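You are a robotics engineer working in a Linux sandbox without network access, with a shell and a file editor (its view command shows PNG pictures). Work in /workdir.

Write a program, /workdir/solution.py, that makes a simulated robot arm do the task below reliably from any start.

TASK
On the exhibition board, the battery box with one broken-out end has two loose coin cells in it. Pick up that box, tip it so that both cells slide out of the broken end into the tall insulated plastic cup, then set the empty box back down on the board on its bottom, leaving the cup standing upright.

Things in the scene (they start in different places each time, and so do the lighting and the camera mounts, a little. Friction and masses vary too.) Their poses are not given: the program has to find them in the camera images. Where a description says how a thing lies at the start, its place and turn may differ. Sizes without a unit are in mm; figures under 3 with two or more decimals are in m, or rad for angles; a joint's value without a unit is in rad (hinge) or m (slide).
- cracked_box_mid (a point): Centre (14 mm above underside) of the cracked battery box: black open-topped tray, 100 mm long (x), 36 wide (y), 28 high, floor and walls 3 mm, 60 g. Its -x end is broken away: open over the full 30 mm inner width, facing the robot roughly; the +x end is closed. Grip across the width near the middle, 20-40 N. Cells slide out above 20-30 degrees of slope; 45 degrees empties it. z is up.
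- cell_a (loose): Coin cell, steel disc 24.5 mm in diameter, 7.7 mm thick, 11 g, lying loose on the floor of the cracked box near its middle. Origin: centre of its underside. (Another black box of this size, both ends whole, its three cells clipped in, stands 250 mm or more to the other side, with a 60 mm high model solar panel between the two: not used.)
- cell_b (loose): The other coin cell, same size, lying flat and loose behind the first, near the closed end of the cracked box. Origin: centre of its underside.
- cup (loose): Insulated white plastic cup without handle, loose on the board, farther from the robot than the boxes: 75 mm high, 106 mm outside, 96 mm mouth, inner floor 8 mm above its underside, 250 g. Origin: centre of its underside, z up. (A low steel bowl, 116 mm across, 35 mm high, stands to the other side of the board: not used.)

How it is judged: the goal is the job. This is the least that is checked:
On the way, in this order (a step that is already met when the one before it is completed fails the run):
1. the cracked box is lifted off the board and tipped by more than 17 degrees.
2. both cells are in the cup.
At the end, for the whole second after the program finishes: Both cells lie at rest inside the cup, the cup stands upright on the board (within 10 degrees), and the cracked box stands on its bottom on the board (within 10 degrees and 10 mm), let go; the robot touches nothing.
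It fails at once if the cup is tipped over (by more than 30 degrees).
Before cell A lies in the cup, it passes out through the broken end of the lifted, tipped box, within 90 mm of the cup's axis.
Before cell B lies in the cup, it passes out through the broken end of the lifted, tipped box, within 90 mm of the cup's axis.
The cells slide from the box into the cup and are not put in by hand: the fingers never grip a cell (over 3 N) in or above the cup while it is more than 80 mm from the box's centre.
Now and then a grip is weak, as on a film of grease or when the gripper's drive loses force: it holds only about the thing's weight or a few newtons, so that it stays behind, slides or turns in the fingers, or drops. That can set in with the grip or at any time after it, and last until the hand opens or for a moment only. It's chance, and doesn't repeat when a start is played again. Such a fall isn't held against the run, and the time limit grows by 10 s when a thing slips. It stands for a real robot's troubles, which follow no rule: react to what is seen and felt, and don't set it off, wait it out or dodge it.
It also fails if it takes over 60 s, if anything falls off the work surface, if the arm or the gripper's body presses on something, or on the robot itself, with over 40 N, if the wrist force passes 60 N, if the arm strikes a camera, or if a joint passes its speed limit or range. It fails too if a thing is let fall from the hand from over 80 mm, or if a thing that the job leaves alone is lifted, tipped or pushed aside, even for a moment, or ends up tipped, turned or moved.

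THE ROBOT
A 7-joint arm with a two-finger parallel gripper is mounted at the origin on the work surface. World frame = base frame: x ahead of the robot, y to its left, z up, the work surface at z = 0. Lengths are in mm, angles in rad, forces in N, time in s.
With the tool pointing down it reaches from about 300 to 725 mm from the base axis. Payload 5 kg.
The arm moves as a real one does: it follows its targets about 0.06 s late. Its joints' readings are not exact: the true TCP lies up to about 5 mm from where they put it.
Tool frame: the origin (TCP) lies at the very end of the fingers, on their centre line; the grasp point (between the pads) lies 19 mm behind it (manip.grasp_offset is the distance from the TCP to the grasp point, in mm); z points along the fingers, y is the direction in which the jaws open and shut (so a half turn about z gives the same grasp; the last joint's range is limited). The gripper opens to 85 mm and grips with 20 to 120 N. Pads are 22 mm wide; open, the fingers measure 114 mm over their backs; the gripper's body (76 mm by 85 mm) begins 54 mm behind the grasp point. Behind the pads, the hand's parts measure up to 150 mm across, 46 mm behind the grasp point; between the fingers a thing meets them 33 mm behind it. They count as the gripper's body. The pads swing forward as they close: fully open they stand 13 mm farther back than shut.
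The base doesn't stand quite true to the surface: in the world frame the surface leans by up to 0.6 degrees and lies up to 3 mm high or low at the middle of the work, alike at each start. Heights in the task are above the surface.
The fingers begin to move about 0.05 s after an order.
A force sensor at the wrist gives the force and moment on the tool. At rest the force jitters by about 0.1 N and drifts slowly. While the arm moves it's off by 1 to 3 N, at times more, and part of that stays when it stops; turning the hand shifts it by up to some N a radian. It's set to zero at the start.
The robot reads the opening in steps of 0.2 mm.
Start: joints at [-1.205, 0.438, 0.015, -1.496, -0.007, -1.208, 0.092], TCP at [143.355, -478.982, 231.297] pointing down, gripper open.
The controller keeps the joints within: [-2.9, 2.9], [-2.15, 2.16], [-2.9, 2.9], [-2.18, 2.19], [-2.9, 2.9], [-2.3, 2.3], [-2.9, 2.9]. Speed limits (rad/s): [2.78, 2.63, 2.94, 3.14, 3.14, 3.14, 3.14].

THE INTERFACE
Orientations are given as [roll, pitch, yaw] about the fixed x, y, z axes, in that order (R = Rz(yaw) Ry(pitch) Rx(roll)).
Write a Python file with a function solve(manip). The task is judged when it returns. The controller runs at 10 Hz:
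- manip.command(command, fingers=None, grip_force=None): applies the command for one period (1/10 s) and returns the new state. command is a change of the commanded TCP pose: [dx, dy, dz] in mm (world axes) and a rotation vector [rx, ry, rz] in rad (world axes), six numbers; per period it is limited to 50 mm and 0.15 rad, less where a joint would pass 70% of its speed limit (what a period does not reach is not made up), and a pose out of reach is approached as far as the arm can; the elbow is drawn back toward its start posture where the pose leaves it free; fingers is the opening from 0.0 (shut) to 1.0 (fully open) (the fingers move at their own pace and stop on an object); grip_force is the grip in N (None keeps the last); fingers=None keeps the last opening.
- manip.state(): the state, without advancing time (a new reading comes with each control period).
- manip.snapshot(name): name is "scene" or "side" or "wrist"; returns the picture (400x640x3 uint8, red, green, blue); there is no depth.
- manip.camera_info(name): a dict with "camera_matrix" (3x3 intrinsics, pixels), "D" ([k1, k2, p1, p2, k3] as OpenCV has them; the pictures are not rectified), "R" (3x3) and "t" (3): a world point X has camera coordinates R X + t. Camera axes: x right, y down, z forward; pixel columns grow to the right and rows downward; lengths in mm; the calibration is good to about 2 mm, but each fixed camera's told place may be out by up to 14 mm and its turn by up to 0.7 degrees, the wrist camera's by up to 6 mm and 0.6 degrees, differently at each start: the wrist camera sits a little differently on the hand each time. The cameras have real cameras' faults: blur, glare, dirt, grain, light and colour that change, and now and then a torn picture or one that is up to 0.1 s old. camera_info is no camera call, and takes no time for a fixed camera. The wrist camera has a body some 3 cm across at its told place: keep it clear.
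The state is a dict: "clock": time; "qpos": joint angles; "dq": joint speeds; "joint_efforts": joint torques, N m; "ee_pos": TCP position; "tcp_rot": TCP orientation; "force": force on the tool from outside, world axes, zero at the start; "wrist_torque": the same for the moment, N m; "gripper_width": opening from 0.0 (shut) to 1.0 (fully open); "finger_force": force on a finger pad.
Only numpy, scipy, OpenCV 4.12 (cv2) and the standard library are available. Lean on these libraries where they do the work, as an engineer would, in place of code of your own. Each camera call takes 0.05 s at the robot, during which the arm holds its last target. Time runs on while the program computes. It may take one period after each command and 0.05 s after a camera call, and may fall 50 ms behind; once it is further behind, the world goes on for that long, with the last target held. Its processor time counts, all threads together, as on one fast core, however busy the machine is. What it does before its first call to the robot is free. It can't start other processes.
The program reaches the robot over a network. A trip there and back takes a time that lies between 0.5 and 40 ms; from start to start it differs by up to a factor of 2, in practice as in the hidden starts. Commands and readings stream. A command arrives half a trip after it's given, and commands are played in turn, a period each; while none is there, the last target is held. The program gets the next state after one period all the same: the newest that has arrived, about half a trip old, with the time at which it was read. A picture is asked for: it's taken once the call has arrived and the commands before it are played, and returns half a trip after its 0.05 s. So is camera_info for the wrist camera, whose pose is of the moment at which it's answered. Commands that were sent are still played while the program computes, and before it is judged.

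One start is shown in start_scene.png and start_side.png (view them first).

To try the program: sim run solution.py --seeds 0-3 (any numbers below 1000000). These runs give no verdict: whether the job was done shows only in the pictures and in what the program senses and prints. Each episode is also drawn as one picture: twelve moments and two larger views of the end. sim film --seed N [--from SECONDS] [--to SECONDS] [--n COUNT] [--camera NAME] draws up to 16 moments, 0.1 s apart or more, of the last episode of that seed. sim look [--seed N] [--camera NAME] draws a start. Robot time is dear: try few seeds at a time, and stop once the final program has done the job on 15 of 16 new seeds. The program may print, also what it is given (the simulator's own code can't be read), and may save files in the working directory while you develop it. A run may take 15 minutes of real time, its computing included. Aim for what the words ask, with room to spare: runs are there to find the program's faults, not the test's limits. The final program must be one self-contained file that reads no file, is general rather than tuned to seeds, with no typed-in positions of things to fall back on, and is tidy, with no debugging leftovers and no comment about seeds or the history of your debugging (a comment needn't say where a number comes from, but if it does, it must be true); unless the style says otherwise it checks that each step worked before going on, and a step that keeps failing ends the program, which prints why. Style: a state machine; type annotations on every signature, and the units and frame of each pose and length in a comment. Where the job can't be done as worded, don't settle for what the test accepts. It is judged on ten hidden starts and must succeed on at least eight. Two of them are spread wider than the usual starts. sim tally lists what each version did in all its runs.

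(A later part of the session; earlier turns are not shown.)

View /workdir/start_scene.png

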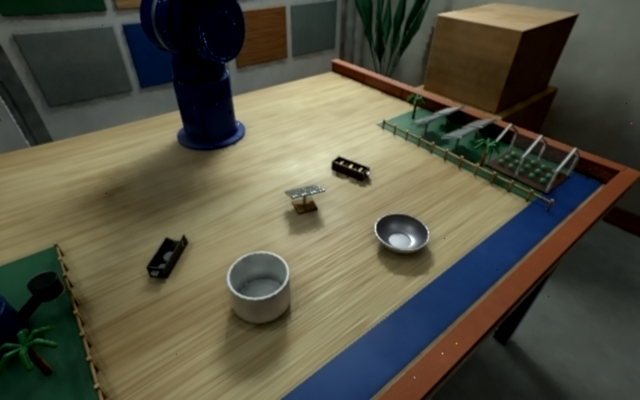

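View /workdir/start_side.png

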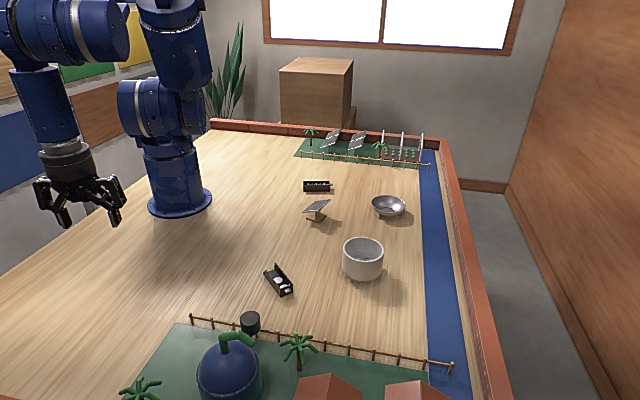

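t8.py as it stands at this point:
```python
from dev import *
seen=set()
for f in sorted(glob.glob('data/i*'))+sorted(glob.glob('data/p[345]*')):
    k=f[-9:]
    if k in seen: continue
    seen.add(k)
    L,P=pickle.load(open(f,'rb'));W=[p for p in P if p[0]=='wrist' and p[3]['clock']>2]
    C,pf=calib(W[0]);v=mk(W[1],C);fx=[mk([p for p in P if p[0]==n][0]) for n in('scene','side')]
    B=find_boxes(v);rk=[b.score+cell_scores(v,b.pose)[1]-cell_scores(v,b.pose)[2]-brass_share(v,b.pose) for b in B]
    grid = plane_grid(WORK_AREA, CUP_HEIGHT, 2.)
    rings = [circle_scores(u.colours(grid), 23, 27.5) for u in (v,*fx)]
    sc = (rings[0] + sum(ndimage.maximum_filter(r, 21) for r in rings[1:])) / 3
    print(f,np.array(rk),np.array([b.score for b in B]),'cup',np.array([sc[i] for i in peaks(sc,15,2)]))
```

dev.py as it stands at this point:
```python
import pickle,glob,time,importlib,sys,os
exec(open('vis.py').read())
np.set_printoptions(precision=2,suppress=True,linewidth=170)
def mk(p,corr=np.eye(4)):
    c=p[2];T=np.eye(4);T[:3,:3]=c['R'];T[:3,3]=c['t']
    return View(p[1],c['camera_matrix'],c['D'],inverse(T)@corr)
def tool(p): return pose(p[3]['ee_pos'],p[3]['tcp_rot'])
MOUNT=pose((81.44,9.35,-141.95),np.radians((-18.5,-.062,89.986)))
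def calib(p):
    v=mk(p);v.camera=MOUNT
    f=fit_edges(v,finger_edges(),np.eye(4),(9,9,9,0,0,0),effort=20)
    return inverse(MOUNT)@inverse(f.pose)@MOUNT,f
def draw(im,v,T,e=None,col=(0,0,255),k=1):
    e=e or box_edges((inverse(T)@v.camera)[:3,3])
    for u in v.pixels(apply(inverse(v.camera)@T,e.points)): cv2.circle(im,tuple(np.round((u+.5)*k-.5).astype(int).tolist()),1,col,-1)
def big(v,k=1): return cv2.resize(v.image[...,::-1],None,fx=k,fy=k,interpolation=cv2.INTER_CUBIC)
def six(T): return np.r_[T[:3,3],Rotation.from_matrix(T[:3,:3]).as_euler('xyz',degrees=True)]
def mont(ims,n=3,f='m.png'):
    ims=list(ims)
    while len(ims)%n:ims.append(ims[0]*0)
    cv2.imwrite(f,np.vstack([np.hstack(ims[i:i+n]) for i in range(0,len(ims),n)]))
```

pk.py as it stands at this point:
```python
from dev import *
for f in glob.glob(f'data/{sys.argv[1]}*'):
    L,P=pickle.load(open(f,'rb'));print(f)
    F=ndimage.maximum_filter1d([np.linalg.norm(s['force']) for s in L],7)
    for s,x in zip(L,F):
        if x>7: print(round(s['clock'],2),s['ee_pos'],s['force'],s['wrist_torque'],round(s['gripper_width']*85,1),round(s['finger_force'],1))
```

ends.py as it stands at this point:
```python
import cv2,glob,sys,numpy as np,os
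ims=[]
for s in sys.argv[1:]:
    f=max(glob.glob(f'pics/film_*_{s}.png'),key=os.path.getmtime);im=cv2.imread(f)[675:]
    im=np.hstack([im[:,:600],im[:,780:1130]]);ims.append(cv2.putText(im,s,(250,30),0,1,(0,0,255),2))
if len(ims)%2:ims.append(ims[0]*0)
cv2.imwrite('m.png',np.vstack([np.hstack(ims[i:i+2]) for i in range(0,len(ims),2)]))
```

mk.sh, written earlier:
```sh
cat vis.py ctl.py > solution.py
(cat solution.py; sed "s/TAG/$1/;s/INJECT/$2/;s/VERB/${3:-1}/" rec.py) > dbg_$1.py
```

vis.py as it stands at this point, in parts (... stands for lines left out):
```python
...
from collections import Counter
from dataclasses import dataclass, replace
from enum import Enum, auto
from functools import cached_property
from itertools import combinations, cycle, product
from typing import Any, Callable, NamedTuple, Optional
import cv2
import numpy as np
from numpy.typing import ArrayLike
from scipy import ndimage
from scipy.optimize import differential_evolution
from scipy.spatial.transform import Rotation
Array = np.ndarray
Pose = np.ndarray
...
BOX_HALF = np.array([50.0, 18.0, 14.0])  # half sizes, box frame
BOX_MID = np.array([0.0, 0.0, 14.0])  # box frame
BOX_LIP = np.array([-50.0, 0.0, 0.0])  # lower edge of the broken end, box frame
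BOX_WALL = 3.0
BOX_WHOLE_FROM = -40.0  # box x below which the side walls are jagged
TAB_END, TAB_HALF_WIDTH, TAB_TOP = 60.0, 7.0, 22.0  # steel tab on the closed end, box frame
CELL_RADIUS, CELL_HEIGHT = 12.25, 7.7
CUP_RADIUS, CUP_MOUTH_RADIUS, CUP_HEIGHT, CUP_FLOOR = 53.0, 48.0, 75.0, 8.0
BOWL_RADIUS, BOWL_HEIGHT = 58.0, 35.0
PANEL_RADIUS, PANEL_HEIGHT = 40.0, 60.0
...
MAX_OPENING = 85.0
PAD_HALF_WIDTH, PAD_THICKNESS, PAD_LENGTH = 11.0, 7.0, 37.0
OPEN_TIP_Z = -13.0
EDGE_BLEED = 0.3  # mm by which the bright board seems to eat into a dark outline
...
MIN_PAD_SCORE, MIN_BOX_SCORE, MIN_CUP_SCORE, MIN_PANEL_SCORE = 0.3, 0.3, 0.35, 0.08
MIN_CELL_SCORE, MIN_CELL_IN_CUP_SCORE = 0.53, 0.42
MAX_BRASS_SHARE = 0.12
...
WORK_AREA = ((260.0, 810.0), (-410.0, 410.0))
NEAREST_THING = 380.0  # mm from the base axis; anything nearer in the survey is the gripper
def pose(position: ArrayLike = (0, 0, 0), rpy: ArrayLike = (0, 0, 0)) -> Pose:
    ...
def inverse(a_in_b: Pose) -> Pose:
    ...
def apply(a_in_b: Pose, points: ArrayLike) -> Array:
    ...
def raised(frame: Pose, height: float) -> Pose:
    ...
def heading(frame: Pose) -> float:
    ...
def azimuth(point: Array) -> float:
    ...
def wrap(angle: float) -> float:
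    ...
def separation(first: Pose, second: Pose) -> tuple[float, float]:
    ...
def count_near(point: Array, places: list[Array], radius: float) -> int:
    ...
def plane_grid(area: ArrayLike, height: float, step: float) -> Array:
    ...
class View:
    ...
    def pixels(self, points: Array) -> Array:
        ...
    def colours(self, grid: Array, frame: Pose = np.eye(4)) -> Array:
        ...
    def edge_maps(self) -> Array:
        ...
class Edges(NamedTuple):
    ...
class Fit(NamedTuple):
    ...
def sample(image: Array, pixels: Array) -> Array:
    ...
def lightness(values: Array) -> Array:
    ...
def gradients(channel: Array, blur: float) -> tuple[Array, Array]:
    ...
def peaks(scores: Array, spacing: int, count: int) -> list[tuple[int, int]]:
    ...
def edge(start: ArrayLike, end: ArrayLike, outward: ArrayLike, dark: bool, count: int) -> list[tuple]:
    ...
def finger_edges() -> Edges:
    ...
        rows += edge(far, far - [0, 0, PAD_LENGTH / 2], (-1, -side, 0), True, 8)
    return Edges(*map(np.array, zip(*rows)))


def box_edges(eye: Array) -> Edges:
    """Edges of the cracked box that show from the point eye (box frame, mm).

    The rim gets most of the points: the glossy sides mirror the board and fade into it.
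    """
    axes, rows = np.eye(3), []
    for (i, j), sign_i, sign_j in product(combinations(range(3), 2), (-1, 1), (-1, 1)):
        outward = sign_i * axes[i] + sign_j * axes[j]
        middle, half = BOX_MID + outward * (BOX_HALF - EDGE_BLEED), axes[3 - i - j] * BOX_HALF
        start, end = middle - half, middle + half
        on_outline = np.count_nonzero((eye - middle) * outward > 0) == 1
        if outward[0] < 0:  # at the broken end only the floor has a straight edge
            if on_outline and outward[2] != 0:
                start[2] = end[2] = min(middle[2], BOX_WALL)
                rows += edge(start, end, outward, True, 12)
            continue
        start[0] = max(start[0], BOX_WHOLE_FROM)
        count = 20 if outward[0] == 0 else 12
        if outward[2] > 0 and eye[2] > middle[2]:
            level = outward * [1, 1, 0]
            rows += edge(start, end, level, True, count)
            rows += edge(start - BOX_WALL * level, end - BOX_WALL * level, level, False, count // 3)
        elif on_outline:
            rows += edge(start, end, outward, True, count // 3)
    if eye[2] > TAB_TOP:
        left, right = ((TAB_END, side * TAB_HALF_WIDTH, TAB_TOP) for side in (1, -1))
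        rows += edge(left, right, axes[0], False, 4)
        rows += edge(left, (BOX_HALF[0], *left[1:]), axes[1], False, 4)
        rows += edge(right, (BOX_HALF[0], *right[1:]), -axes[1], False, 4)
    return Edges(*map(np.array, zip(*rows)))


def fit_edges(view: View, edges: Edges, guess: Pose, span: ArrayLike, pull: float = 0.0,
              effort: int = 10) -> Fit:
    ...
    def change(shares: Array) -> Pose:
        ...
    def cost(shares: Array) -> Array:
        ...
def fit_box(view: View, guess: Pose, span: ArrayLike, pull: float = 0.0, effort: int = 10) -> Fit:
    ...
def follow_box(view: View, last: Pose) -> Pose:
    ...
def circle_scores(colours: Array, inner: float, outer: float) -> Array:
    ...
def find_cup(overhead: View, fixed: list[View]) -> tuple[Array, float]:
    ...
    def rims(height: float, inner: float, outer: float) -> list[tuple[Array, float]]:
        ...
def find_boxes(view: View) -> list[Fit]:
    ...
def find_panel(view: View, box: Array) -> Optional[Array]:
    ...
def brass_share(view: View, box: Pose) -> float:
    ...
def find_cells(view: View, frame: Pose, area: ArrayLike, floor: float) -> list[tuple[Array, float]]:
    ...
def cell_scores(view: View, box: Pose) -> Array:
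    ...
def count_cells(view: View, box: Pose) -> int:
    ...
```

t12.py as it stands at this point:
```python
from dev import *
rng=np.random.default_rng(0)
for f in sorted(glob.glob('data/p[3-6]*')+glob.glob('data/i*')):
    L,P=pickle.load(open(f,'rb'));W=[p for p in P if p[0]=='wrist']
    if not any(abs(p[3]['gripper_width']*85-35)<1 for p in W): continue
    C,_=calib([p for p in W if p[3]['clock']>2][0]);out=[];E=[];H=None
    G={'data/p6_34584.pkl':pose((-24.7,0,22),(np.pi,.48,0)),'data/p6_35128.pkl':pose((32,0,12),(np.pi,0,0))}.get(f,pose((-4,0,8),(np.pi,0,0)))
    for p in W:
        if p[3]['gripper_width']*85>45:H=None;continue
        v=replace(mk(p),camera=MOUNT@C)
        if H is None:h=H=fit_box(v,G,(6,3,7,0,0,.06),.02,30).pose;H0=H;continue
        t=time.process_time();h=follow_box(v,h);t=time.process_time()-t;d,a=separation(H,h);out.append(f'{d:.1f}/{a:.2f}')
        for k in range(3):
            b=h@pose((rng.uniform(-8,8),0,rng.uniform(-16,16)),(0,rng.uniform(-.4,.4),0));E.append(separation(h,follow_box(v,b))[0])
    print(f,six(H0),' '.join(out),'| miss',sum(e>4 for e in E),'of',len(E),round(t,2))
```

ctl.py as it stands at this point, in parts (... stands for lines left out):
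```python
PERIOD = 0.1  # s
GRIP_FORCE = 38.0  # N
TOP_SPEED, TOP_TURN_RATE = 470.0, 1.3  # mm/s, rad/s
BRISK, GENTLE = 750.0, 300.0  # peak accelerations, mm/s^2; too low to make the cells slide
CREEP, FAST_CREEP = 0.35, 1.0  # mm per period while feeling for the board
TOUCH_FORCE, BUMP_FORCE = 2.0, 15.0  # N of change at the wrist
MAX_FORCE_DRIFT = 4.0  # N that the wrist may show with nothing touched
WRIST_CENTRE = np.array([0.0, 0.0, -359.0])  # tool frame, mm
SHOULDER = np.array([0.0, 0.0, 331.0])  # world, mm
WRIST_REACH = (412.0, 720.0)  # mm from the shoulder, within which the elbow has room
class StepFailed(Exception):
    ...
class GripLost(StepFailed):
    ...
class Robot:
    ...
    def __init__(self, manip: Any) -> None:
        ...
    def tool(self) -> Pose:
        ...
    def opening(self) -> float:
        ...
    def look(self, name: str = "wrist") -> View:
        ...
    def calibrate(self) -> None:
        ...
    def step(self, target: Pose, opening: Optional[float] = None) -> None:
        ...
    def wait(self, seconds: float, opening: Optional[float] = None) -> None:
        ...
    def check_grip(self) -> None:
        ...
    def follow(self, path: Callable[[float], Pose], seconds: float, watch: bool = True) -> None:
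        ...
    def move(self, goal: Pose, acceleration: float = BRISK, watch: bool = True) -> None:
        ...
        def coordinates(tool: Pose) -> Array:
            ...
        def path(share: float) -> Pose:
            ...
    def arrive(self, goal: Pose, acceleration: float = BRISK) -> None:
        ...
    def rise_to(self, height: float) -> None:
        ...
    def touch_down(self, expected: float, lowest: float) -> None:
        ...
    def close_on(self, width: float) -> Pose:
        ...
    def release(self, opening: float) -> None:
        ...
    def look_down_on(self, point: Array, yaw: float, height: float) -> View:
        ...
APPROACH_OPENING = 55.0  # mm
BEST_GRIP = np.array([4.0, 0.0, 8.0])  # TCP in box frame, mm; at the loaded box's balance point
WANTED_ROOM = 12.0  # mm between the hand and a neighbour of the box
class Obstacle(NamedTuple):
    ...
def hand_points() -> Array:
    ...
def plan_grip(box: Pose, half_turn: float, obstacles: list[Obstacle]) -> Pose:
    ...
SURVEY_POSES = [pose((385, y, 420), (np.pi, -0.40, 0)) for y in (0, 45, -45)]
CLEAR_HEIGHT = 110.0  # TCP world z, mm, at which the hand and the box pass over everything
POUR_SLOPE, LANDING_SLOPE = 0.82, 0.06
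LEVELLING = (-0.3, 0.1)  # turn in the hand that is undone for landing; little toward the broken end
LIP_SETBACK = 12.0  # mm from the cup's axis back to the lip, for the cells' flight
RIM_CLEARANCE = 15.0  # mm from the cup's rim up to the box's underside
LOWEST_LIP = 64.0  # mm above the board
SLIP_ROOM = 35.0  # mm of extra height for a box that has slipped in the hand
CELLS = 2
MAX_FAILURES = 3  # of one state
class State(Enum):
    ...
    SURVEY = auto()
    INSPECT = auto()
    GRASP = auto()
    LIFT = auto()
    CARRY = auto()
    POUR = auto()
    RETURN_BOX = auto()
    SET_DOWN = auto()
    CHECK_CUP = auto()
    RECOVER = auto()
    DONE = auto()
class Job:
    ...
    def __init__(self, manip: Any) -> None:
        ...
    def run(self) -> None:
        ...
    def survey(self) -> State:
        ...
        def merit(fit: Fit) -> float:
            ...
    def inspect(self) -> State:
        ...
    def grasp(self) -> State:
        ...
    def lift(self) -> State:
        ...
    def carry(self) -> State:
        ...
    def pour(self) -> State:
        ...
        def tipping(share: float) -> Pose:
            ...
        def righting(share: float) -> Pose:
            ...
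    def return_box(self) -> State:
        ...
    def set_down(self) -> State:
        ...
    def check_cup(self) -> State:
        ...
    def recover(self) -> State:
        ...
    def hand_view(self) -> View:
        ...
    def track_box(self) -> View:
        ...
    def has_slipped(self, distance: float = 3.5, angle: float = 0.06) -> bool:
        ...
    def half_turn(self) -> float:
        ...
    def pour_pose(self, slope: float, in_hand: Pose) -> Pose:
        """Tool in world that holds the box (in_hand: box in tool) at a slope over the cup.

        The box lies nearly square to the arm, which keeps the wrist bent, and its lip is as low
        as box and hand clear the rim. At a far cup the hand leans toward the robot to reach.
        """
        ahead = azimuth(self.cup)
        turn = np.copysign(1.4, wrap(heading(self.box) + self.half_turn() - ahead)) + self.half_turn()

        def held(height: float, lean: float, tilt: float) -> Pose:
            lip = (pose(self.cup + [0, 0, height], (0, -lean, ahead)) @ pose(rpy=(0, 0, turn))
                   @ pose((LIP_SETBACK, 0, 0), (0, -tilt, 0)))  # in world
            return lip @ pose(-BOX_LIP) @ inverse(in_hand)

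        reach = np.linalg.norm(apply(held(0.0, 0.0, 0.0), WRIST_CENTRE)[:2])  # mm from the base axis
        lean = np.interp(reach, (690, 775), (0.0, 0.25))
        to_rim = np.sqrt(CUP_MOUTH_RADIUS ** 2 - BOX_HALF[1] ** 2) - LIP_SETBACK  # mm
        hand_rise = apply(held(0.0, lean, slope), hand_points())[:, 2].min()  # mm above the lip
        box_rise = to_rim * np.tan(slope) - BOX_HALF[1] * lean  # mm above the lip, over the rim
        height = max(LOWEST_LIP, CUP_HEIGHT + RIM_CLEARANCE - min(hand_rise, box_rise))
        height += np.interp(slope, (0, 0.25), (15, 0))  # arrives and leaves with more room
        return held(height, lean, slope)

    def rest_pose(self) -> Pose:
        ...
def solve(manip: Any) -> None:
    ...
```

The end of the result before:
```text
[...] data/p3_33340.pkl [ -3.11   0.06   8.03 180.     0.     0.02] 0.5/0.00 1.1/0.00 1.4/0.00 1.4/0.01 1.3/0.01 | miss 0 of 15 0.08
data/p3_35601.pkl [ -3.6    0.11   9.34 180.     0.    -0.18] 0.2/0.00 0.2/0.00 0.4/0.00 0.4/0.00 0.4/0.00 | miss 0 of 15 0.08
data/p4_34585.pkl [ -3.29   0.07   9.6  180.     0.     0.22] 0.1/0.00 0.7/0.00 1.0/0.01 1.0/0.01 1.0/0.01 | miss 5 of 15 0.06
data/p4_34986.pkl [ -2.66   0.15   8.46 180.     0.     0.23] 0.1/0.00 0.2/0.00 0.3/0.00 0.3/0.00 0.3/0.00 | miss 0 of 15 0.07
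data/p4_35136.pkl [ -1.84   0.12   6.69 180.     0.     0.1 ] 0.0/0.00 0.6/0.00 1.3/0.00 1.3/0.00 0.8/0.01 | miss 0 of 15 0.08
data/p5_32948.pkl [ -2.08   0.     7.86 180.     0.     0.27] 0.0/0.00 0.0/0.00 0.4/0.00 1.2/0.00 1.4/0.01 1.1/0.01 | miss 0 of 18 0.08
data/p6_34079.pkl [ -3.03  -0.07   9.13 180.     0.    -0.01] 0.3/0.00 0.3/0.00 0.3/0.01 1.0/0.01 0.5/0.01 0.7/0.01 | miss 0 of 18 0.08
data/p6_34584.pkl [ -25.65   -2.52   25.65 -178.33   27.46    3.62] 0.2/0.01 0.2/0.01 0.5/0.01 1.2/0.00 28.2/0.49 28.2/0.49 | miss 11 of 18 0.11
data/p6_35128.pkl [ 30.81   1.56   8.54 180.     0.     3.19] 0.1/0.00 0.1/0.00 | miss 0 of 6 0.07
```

```bash
cd /workdir; python3 - <<'E'
s=open('vis.py').read()
def rep(a,b):
    global s
    assert a in s,a
    s=s.replace(a,b)
rep('''        if outward[2] > 0 and eye[2] > middle[2]:
            level = outward * [1, 1, 0]
            rows += edge(start, end, level, True, count)
''','''        level = outward * [1, 1, 0]
        grazing = np.max((eye - middle) * level) < 0.6 * np.linalg.norm(eye - middle)
        if outward[2] > 0 and eye[2] > middle[2]:
            rows += edge(start, end, level, grazing, count if grazing else count // 2)
''')
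rep("outward, True, count // 3)","outward, True, count // 3 if grazing else count)")
rep("The rim gets most of the points: the glossy sides mirror the board and fade into it.","Seen at a grazing angle a glossy side mirrors the board, so its rim then gets most of the points.")
open('vis.py','w').write(s)
E
sh mk.sh p7 None 1; python3 t12.py | cut -c1-150; python3 t8.py | cut -c1-65 | tail -6; python3 - <<'E'
from dev import *
L,P=pickle.load(open('data/p6_34584.pkl','rb'));W=[p for p in P if p[0]=='wrist'];C,_=calib(W[1]);H=None;ims=[]
for p in W:
    if p[3]['gripper_width']>.5:continue
    v=replace(mk(p),camera=MOUNT@C)
    H=fit_box(v,pose((-24.7,0,22),(np.pi,.48,0)),(6,3,7,0,0,.06),.02,30).pose if H is None else follow_box(v,H)
    im=big(v,3);draw(im,v,H,k=3);ims.append(im[660:1140,700:1120])
mont(ims,4)
E
```

View /workdir/m.png

```text
unused ['solve'] long []
data/i1_31431.pkl [ -2.01  -0.14   8.14 180.     0.    -0.  ] 0.0/0.00 0.2/0.00 0.0/0.00 0.3/0.00 0.5/0.00 0.5/0.00 0.5/0.00 | miss 0 of 21 0.07
data/i2_35882.pkl [ -3.86   0.02   9.79 180.     0.     0.  ] 0.5/0.00 0.5/0.00 0.3/0.00 | miss 1 of 9 0.09
data/i3_37797.pkl [ -2.79   0.08   6.85 180.     0.     0.09] 0.8/0.01 4.8/0.05 4.8/0.05 0.2/0.00 1.1/0.01 1.0/0.00 1.0/0.00 | miss 1 of 21 0.08
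data/i4_33750.pkl [ -2.41   0.11   6.86 180.     0.     0.02] 10.9/0.02 16.2/0.00 0.0/0.00 0.3/0.00 2.1/0.04 3.4/0.01 2.2/0.04 2.8/0.04 2.7/0.04 | mis
data/i5_31007.pkl [ -2.77  -0.26   7.1  180.     0.     0.08] 0.0/0.00 0.0/0.00 0.0/0.00 0.2/0.00 0.2/0.00 0.6/0.00 0.5/0.01 0.5/0.01 | miss 1 of 24 0
data/i6_31007.pkl [ -3.38  -0.18   8.59 180.     0.     0.06] 0.0/0.00 0.6/0.00 0.8/0.01 1.5/0.01 1.5/0.01 1.3/0.01 | miss 0 of 18 0.07
data/p3_33057.pkl [ -3.41   0.04   8.61 180.     0.     0.47] 0.4/0.00 0.4/0.00 1.0/0.00 0.8/0.01 0.8/0.01 | miss 3 of 15 0.07
data/p3_33215.pkl [ -2.19   0.07   7.39 180.     0.    -0.13] 0.0/0.00 1.0/0.01 1.0/0.00 1.3/0.01 0.6/0.00 | miss 0 of 15 0.08
data/p3_33340.pkl [ -3.11   0.06   8.03 180.     0.     0.02] 0.5/0.00 1.1/0.00 1.4/0.00 1.4/0.01 1.3/0.01 | miss 0 of 15 0.08
data/p3_35601.pkl [ -3.6    0.11   9.34 180.     0.    -0.18] 0.2/0.00 0.2/0.00 0.4/0.00 0.4/0.00 0.4/0.00 | miss 0 of 15 0.08
data/p4_34585.pkl [ -3.29   0.07   9.6  180.     0.     0.22] 0.1/0.00 0.7/0.00 1.0/0.01 1.0/0.01 1.0/0.01 | miss 5 of 15 0.07
data/p4_34986.pkl [ -2.66   0.15   8.46 180.     0.     0.23] 0.1/0.00 0.2/0.00 0.3/0.00 0.3/0.00 0.3/0.00 | miss 0 of 15 0.08
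data/p4_35136.pkl [ -1.84   0.12   6.69 180.     0.     0.1 ] 0.0/0.00 0.6/0.00 1.3/0.00 1.3/0.00 0.8/0.01 | miss 1 of 15 0.08
data/p5_32948.pkl [ -2.08   0.     7.86 180.     0.     0.27] 0.0/0.00 0.0/0.00 0.4/0.00 1.2/0.00 1.4/0.01 1.1/0.01 | miss 0 of 18 0.07
data/p6_34079.pkl [ -3.03  -0.07   9.13 180.     0.    -0.01] 0.3/0.00 0.3/0.00 0.3/0.01 1.0/0.01 0.5/0.01 0.7/0.01 | miss 0 of 18 0.08
data/p6_34584.pkl [ -23.39   -2.31   24.21 -178.25   27.45    3.79] 0.2/0.00 0.5/0.00 1.4/0.00 1.4/0.00 1.4/0.00 1.4/0.00 | miss 2 of 18 0.09
data/p6_35128.pkl [ 30.81   1.56   8.54 180.     0.     3.19] 0.1/0.00 0.1/0.00 | miss 0 of 6 0.07
data/p3_35601.pkl [0.83 0.47 0.42 0.4  0.35 0.6  0.28 0.27] [0.49
data/p4_34585.pkl [0.84 0.27 0.49 0.47 0.43 0.44 0.3  0.23] [0.5 
data/p4_34986.pkl [0.9  0.26 0.33 0.39 0.41 0.47 0.25 0.31] [0.5 
data/p4_35136.pkl [0.27 0.95 0.46 0.42 0.36 0.31 0.53 0.21] [0.45
data/p5_32948.pkl [0.84 0.32 0.35 0.28 0.4  0.57 0.08 0.12] [0.51
data/p5_34584.pkl [1.03 0.39 0.45 0.34 0.36 0.27 0.31 0.64] [0.53
```

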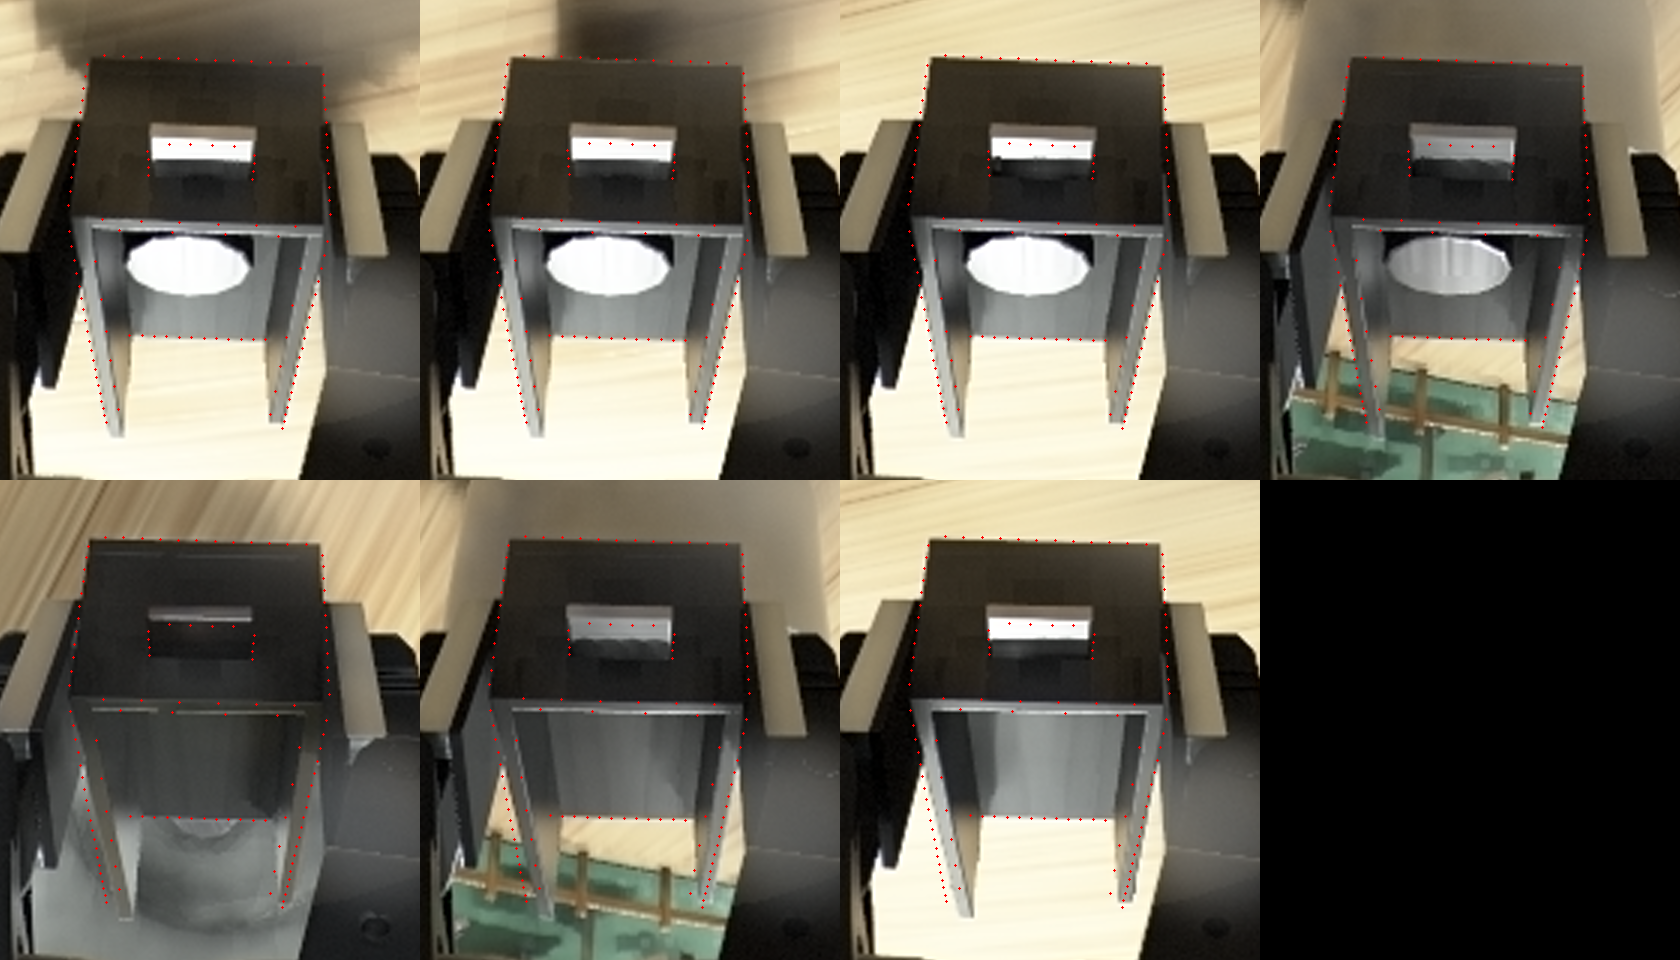

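```bash
cd /workdir; python3 - <<'E'
s=open('ctl.py').read()
a="        turn = np.copysign(1.4, wrap(heading(self.box) + self.half_turn() - ahead)) + self.half_turn()\n"
assert a in s
s=s.replace(a,"        half_turn = np.pi * (self.as_gripped[0, 0] < 0)\n        turn = np.copysign(1.4, wrap(heading(self.box) + half_turn - ahead)) + half_turn\n")
open('ctl.py','w').write(s)
E
sh mk.sh p7 None 1 && for s in 215 234 223 214; do sim run dbg_p7.py --seeds $s | grep -v "survey\|return_b\|carry"; done; python3 pk.py p7; python3 ends.py 215 234 223 214
```

View /workdir/m.png

```text
unused ['solve'] long []
seed 215: ran (28.8 s, 1.02 s of it while the program computed)
  peaks (forces smoothed over 0.04 s; joint_speed as a share of its limit): {'wrist_N': 12.48, 'joint_speed': 0.38}
  printed:
    data/p7_35128.pkl
       > 2.8 inspect box [428.48  69.05   0.     0.     0.    23.09] hand [0. 0. 0. 0. 0. 0.] [600. 106.   0.]
       > 5.4 grasp box [432.5   69.49  -3.63   0.     0.    22.04] hand [0. 0. 0. 0. 0. 0.] [600. 106.   0.]
       > 8.8 lift box [432.97  72.02  -4.22  -0.04  -0.2   25.  ] hand [-24.14   2.16  24.35 178.89  20.6   -3.15] [600. 106.   0.]
       > 12.4 pour box [432.97  72.02  -4.22  -0.04  -0.2   25.  ] hand [-24.31   2.18  24.56 178.89  20.44  -3.15] [600. 106.   0.]
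       > 19.2 set_down box [432.97  72.02  -4.22  -0.04  -0.2   25.  ] hand [-24.26   2.17  24.46 178.89  20.52  -3.15] [600. 106.   0.]
       > 24.4 inspect box [432.97  72.02  -4.22  -0.04  -0.2   25.  ] hand [-24.26   2.17  24.46 178.89  20.52  -3.15] [600. 106.   0.]
       > 25.5 check_cup box [428.83  72.55  -4.13   0.     0.    24.08] hand [-24.26   2.17  24.46 178.89  20.52  -3.15] [600. 106.   0.]
    Done: 2 cells poured, 1 of them seen lying flat in the cup.
seed 215 drawn, picture: /workdir/pics/film_41_215.png
1 run
seed 234: ran (28.83 s, 1.06 s of it while the program computed)
  peaks (forces smoothed over 0.04 s; joint_speed as a share of its limit): {'wrist_N': 12.76, 'joint_speed': 0.42}
  printed:
    data/p7_33279.pkl
       > 2.8 inspect box [531.85  83.87   0.     0.     0.     2.02] hand [0. 0. 0. 0. 0. 0.] [ 620. -100.    0.]
       > 5.4 grasp box [531.98  85.14  -4.76   0.     0.     1.76] hand [0. 0. 0. 0. 0. 0.] [ 620. -100.    0.]
       > 8.5 lift box [532.46  90.61  -4.68   0.07  -0.29   1.83] hand [ -4.76  -0.37   9.64 180.     0.    -0.07] [ 620. -100.    0.]
       > 12.4 pour box [532.46  90.61  -4.68   0.07  -0.29   1.83] hand [ -4.78  -0.37  10.2  180.     0.35  -0.07] [ 620. -100.    0.]
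       > 19.3 set_down box [532.46  90.61  -4.68   0.07  -0.29   1.83] hand [ -5.05  -0.37  10.63 180.     0.11  -0.07] [ 620. -100.    0.]
       > 24.3 inspect box [532.46  90.61  -4.68   0.07  -0.29   1.83] hand [ -5.1   -0.37  10.17 180.    -0.1   -0.07] [ 620. -100.    0.]
       > 25.4 check_cup box [533.1   89.35  -4.36   0.     0.     1.97] hand [ -5.1   -0.37  10.17 180.    -0.1   -0.07] [ 620. -100.    0.]
    Done: 2 cells poured, 1 of them seen lying flat in the cup.
seed 234 drawn, picture: /workdir/pics/film_42_234.png
1 run
seed 223: ran (29.17 s, 0.97 s of it while the program computed)
  peaks (forces smoothed over 0.04 s; joint_speed as a share of its limit): {'wrist_N': 18.44, 'joint_speed': 0.44}
  printed:
    data/p7_38069.pkl
       > 2.8 inspect box [ 381.41 -329.43    0.      0.      0.    -41.92] hand [0. 0. 0. 0. 0. 0.] [ 704. -100.    0.]
       > 5.6 grasp box [ 377.36 -334.28   -5.32    0.      0.    -43.13] hand [0. 0. 0. 0. 0. 0.] [ 704. -100.    0.]
       > 8.7 lift box [ 377.79 -335.64   -5.61   -0.02   -0.06  -43.09] hand [ -3.11   0.36   8.69 180.     0.    -0.04] [ 704. -100.    0.]
       > 12.5 pour box [ 377.79 -335.64   -5.61   -0.02   -0.06  -43.09] hand [ -3.61   0.36   8.34 180.    -1.22  -0.04] [ 704. -100.    0.]
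       > 19.2 set_down box [ 377.79 -335.64   -5.61   -0.02   -0.06  -43.09] hand [ -3.51   0.36   7.91 180.    -1.28  -0.04] [ 704. -100.    0.]
       > 24.4 inspect box [ 377.79 -335.64   -5.61   -0.02   -0.06  -43.09] hand [ -3.56   0.36   9.49 180.    -0.35  -0.04] [ 704. -100.    0.]
       > 25.4 check_cup box [ 376.95 -335.88   -5.26    0.      0.    -43.01] hand [ -3.56   0.36   9.49 180.    -0.35  -0.04] [ 704. -100.    0.]
    Done: 2 cells poured, 2 of them seen lying flat in the cup.
seed 223 drawn, picture: /workdir/pics/film_43_223.png
1 run
seed 214: ran (28.97 s, 0.91 s of it while the program computed)
  peaks (forces smoothed over 0.04 s; joint_speed as a share of its limit): {'wrist_N': 15.18, 'joint_speed': 0.38}
  printed:
    data/p7_35296.pkl
       > 2.8 inspect box [499.55  92.87   0.     0.     0.    26.71] hand [0. 0. 0. 0. 0. 0.] [708.   0.   0.]
       > 5.4 grasp box [504.03  95.27  -4.28   0.     0.    26.68] hand [0. 0. 0. 0. 0. 0.] [708.   0.   0.]
       > 8.7 lift box [505.02  95.27  -3.91  -0.03  -0.28  26.59] hand [ -4.22  -0.11   9.35 180.     0.     0.08] [708.   0.   0.]
       > 12.1 pour box [505.02  95.27  -3.91  -0.03  -0.28  26.59] hand [ -4.77  -0.11  10.29 180.    -0.46   0.08] [708.   0.   0.]
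       > 18.6 set_down box [505.02  95.27  -3.91  -0.03  -0.28  26.59] hand [ -4.77  -0.11  10.29 180.    -0.46   0.08] [708.   0.   0.]
       > 24.4 inspect box [505.02  95.27  -3.91  -0.03  -0.28  26.59] hand [ -4.77  -0.11  10.29 180.    -0.46   0.08] [708.   0.   0.]
       > 25.5 check_cup box [505.14  94.46  -3.83   0.     0.    26.48] hand [ -4.77  -0.11  10.29 180.    -0.46   0.08] [708.   0.   0.]
    Done: 2 cells poured, 1 of them seen lying flat in the cup.
seed 214 drawn, picture: /workdir/pics/film_44_214.png
1 run
data/p7_33279.pkl
7.34 [535.36  89.8   13.88] [ 0.02  0.27 -0.99] [-0.    0.01  0.02] 55.0 0.0
7.44 [535.35  89.84   7.95] [-0.06  0.93 -0.44] [ 0.   -0.01 -0.  ] 55.0 0.0
7.54 [535.03  89.76   4.44] [0.36 1.51 3.71] [-0.06 -0.01  0.02] 55.0 0.0
7.64 [535.04  89.88   3.5 ] [ 1.33  3.83 12.17] [-0.12 -0.1   0.03] 55.0 0.0
7.74 [534.42  89.85   3.44] [0.08 1.43 2.56] [ 0.03 -0.05  0.02] 55.0 0.5
7.84 [533.77  89.49   3.21] [0.58 1.22 2.73] [ 0.02 -0.05  0.04] 55.0 0.6
7.94 [533.47  89.32   2.98] [-0.57  1.05  3.37] [-0.05  0.08 -0.01] 55.0 0.7
data/p7_35128.pkl
data/p7_35296.pkl
11.34 [645.84  76.02 119.31] [ 4.25 -1.55 -0.66] [-0.07 -0.04  0.02] 35.0 38.0
11.44 [670.89  72.33 119.83] [ 5.2  -0.97 -0.98] [-0.07 -0.05  0.04] 35.0 38.0
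11.54 [691.48  69.44 119.97] [ 5.16 -3.4  -1.79] [-0.08 -0.06  0.02] 35.0 38.0
11.64 [706.3   67.55 119.71] [ 5.55 -4.85 -1.11] [-0.07 -0.07  0.03] 35.0 38.0
11.74 [714.99  66.62 119.37] [ 4.62 -2.34 -1.29] [-0.08 -0.05  0.02] 35.0 38.0
11.84 [718.2   65.93 119.09] [ 4.65 -1.83 -1.54] [-0.05 -0.03  0.01] 35.0 38.0
11.94 [718.44  65.79 119.18] [ 3.72 -2.04 -0.73] [-0.06 -0.01  0.02] 35.0 38.0
17.83 [660.96  67.4  110.78] [ 4.17 -4.15 -1.09] [-0.07 -0.06  0.03] 35.0 38.1
17.93 [634.99  71.4  110.9 ] [ 4.83 -1.63 -3.21] [-0.05 -0.06  0.04] 35.0 38.1
18.03 [607.11  75.71 110.6 ] [ 2.18 -2.84 -2.92] [-0.06 -0.02  0.03] 35.0 38.1
18.13 [579.66  80.1  110.17] [ 5.57 -4.7  -0.98] [-0.04 -0.03  0.02] 35.0 38.1
18.23 [554.78  84.1  109.76] [ 2.76 -2.63 -1.63] [-0.06 -0.02  0.03] 35.0 38.1
18.33 [534.37  87.37 109.46] [ 1.18 -2.18 -1.14] [-0.06  0.02  0.02] 35.0 38.1
18.43 [519.62  89.79 109.23] [ 2.4  -1.72 -1.4 ] [-0.06  0.01  0.02] 35.0 38.1
22.6 [510.7   97.42   8.05] [ 1.96 -2.99 -0.63] [-0.06 -0.07  0.02] 35.0 38.1
22.7 [510.84  97.47   7.89] [ 2.03 -2.73 -0.75] [-0.07 -0.06  0.02] 35.0 38.1
22.8 [510.8   97.47   7.49] [ 1.79 -2.95 -0.79] [-0.04 -0.07  0.03] 35.0 38.1
22.9 [510.56  97.3    6.65] [-0.53 -2.7  13.16] [0.29 0.03 0.06] 35.0 39.7
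23.0 [510.32  97.16   6.11] [ 2.07 -2.67 -0.27] [-0.04 -0.07  0.05] 37.5 0.0
23.1 [509.77  97.14   5.66] [ 1.89 -2.58 -0.02] [-0.06 -0.07  0.03] 51.8 0.0
23.2 [510.01  97.27   5.38] [ 2.02 -2.72 -0.06] [-0.06 -0.09  0.01] 55.0 0.0
data/p7_38069.pkl
8.23 [ 380.2  -337.3     2.93] [-0.17 -0.05 -0.13] [-0.02  0.    0.  ] 51.4 0.0
8.33 [ 380.22 -337.34    2.93] [ 0.03 -0.17 -0.13] [ 0. -0.  0.] 40.1 0.0
8.43 [ 380.23 -337.39    2.94] [-0.1  -0.05  0.16] [-0.07  0.05  0.  ] 36.5 0.4
8.53 [ 380.3  -337.49    3.08] [ 0.15  2.54 12.09] [ 0.48 -0.1   0.01] 35.2 36.9
8.63 [ 380.39 -337.58    3.29] [-0.22  0.23 -0.95] [-0.    0.01 -0.01] 35.0 37.9
8.73 [ 379.88 -337.13    5.22] [-0.41  0.11 -0.51] [ 0.01  0.02 -0.01] 35.0 37.9
8.97 [ 380.09 -337.49   10.15] [-0.54 -0.25 -0.89] [ 0.01  0.01 -0.01] 35.0 37.9
```

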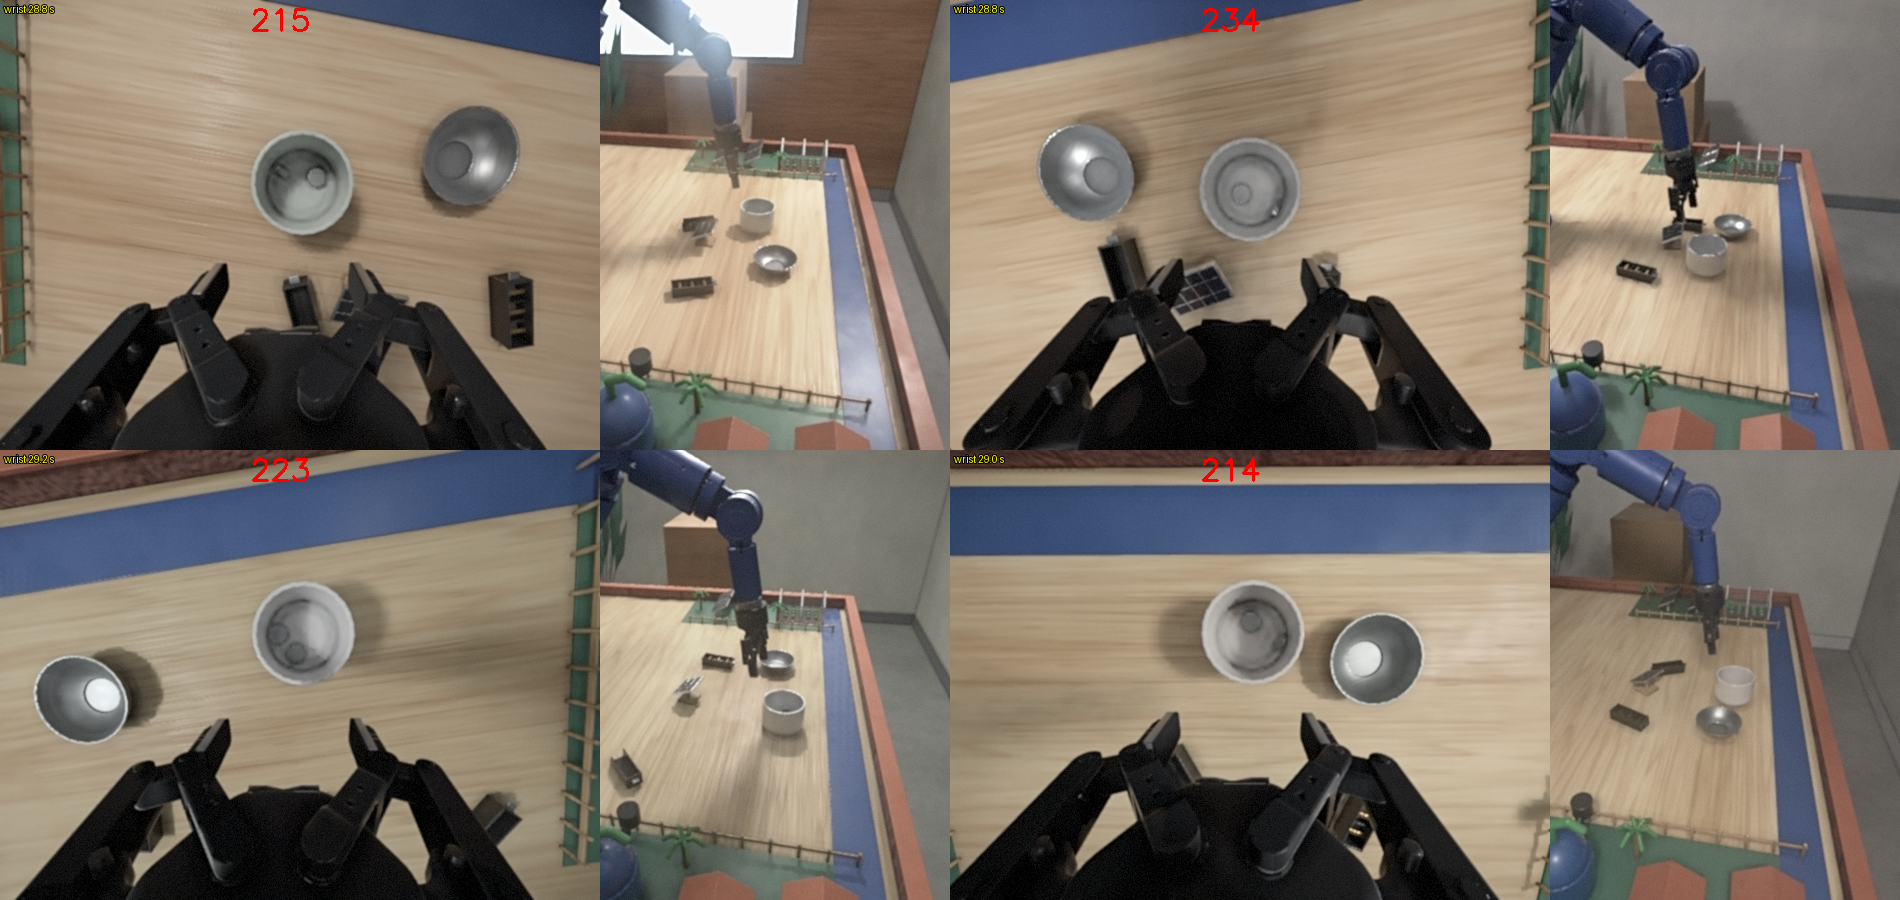

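```bash
cd /workdir; cat > t13.py <<'E'
from dev import *
ims=[]
for f in ('p7_33279','p7_35128','p7_35296'):
    L,P=pickle.load(open(f'data/{f}.pkl','rb'));W=[p for p in P if p[0]=='wrist' and p[3]['clock']>2]
    C,pf=calib(W[0]);v=mk(W[1],C)
    B=find_boxes(v);b=max(B,key=lambda b:b.score+cell_scores(v,b.pose)[1]-cell_scores(v,b.pose)[2]-brass_share(v,b.pose)).pose
    p=find_panel(v,b[:3,3]);print(p,p is not None and apply(inverse(b),p));a=np.linspace(0,6.28,60)
    for w in (W[1],W[2],W[3],W[-2]):
        u=mk(w,C);o=u.colours(plane_grid(((-120,100),(-160,70)),50,.5),b).astype('u1')[::-1,::-1,::-1].copy()
        if p is not None:
            q=apply(inverse(b),p);cv2.circle(o,(int((70-q[1])*2),int((100-q[0])*2)),80,(0,0,255),1)
        cv2.circle(o,(140,200),3,(0,255,0),-1);ims.append(o)
mont(ims,4)
E
python3 t13.py
```

View /workdir/m.png

```text
[519.84 -20.38   0.  ] [ -16.43 -103.45    0.  ]
[463.82   5.31   0.  ] [  7.33 -72.38   0.  ]
[458.43  -2.37   0.  ] [-79.63 -66.06   0.  ]
```

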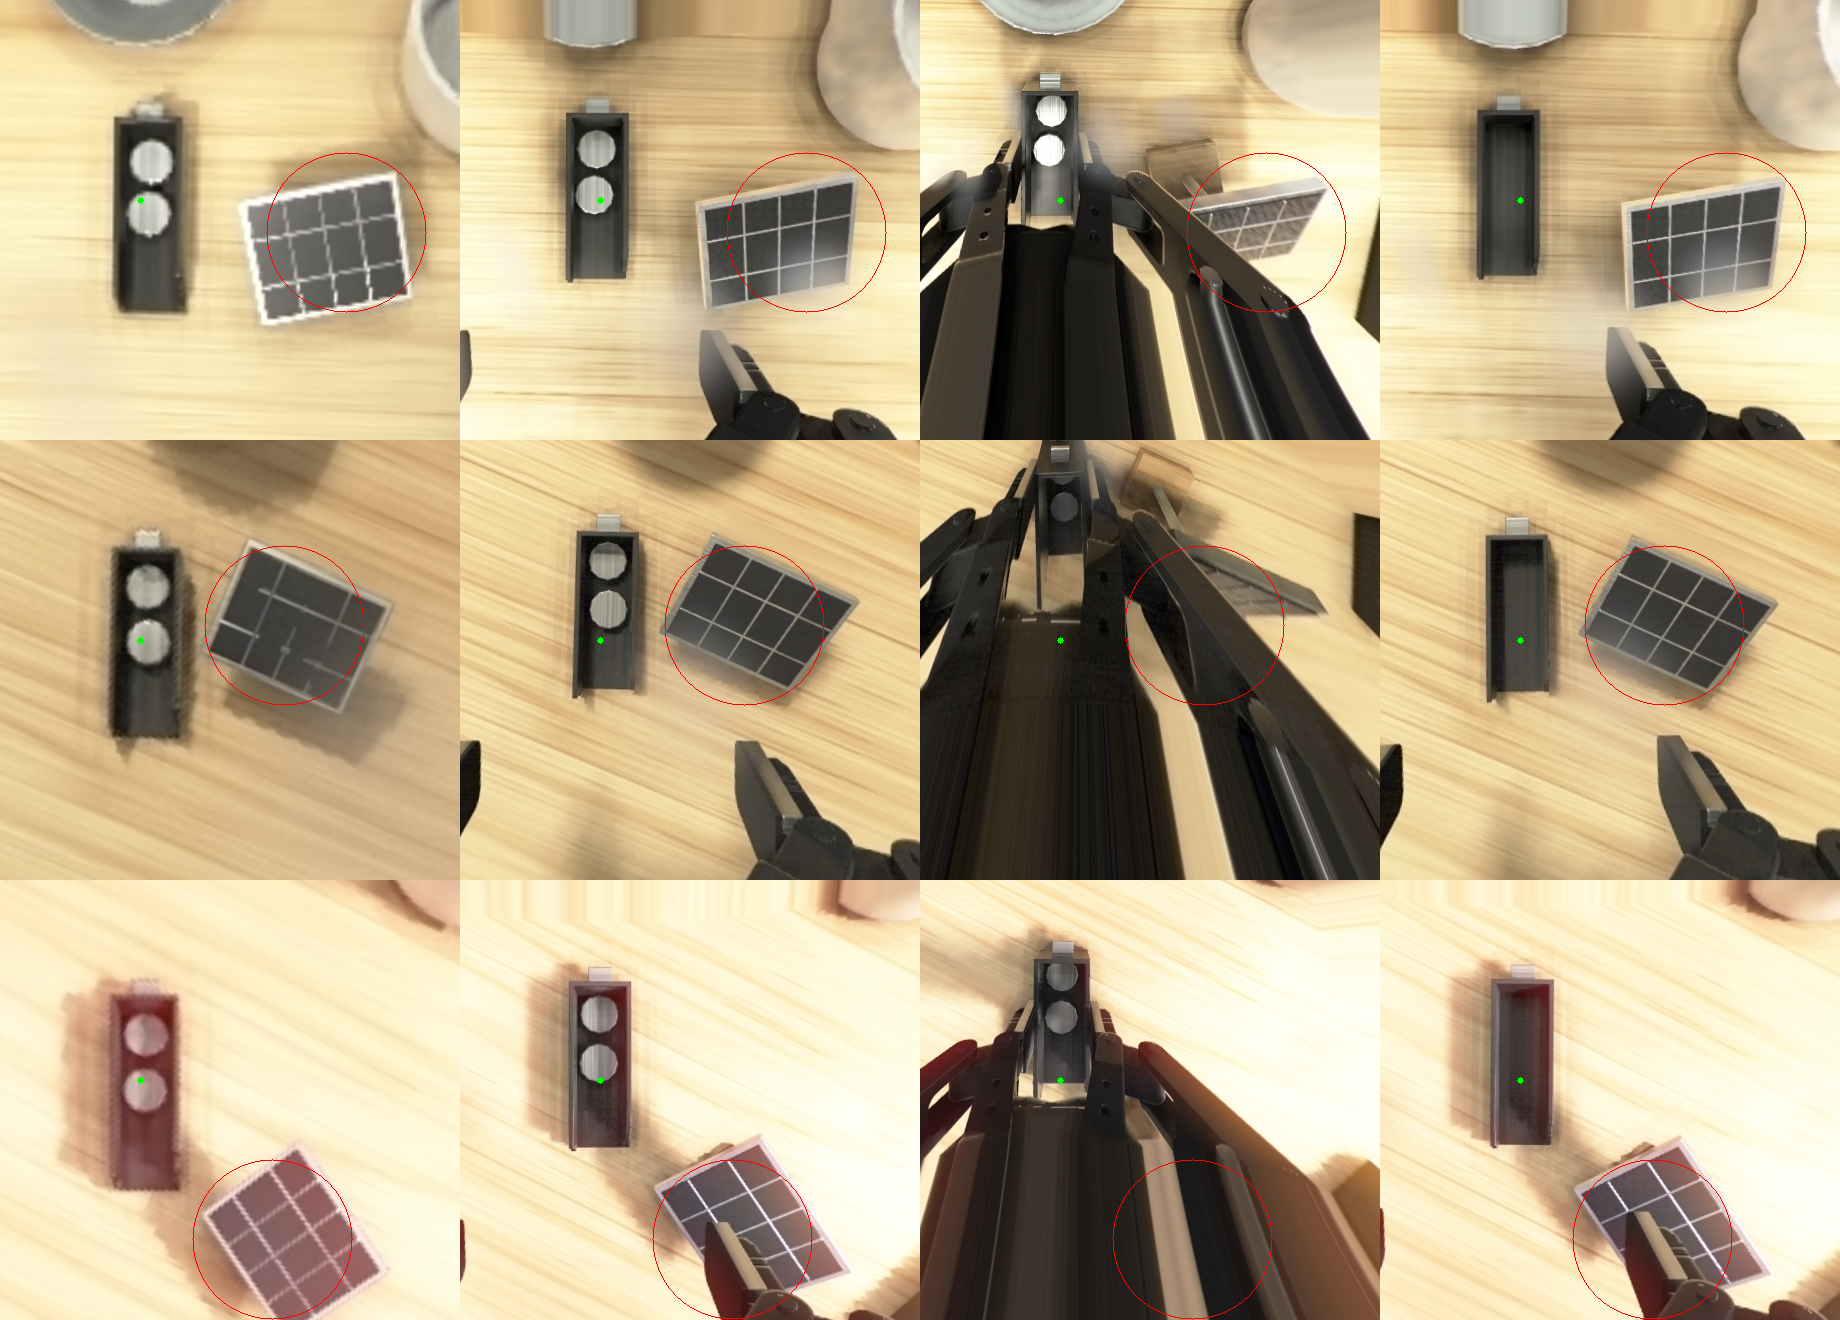

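```bash
cd /workdir; cat > t14.py <<'E'
from dev import *
for f,pts in (('p7_33279',[[(238,202),(236,202)],[(398,173),(396,175),(408,183)],[(413,298),(394,290),(375,247)],[(262,327),(244,312)]]),('p7_35128',[[(247,97),(253,94)],[(395,163),(399,160),(405,175)],[(341,274),(337,252)],[(205,212),(200,192)]])):
    L,P=pickle.load(open(f'data/{f}.pkl','rb'));W=[p for p in P if p[0]=='wrist' and p[3]['clock']>2]
    C,pf=calib(W[0]);v=mk(W[1],C)
    B=find_boxes(v);b=max(B,key=lambda b:b.score+cell_scores(v,b.pose)[1]-cell_scores(v,b.pose)[2]-brass_share(v,b.pose)).pose;X=[]
    for c in pts:
        A=0;y=0
        for w,(u,r) in zip(W[1:],c):
            o=mk(w,C).camera[:3,3];d=apply(b,(100-r/2,70-u/2,50))-o;d/=np.linalg.norm(d);M=np.eye(3)-np.outer(d,d);A=A+M;y=y+M@o
        X.append(np.linalg.solve(A,y))
    X=np.array(X);print(X,np.linalg.norm((X-np.roll(X,-1,0))[:,:2],axis=1))
E
python3 t14.py; python3 -c "
import cv2,numpy as np
a=cv2.imread('start_side.png')[170:240,280:360];b=cv2.imread('start_scene.png')[160:230,265:345]
cv2.imwrite('m.png',cv2.resize(np.hstack([a,b]),None,fx=8,fy=8,interpolation=cv2.INTER_CUBIC))"
```

View /workdir/m.png

```text
[[533.42  34.95  48.03]
 [549.34 -43.44  53.8 ]
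 [491.03 -57.65  30.06]
 [473.21  22.41  27.87]] [79.99 60.02 82.01 61.51]
[[497.7   39.33  53.67]
 [496.58 -40.47  52.72]
 [437.56 -40.36  32.19]
 [437.66  38.61  22.48]] [79.8  59.02 78.96 60.04]
```

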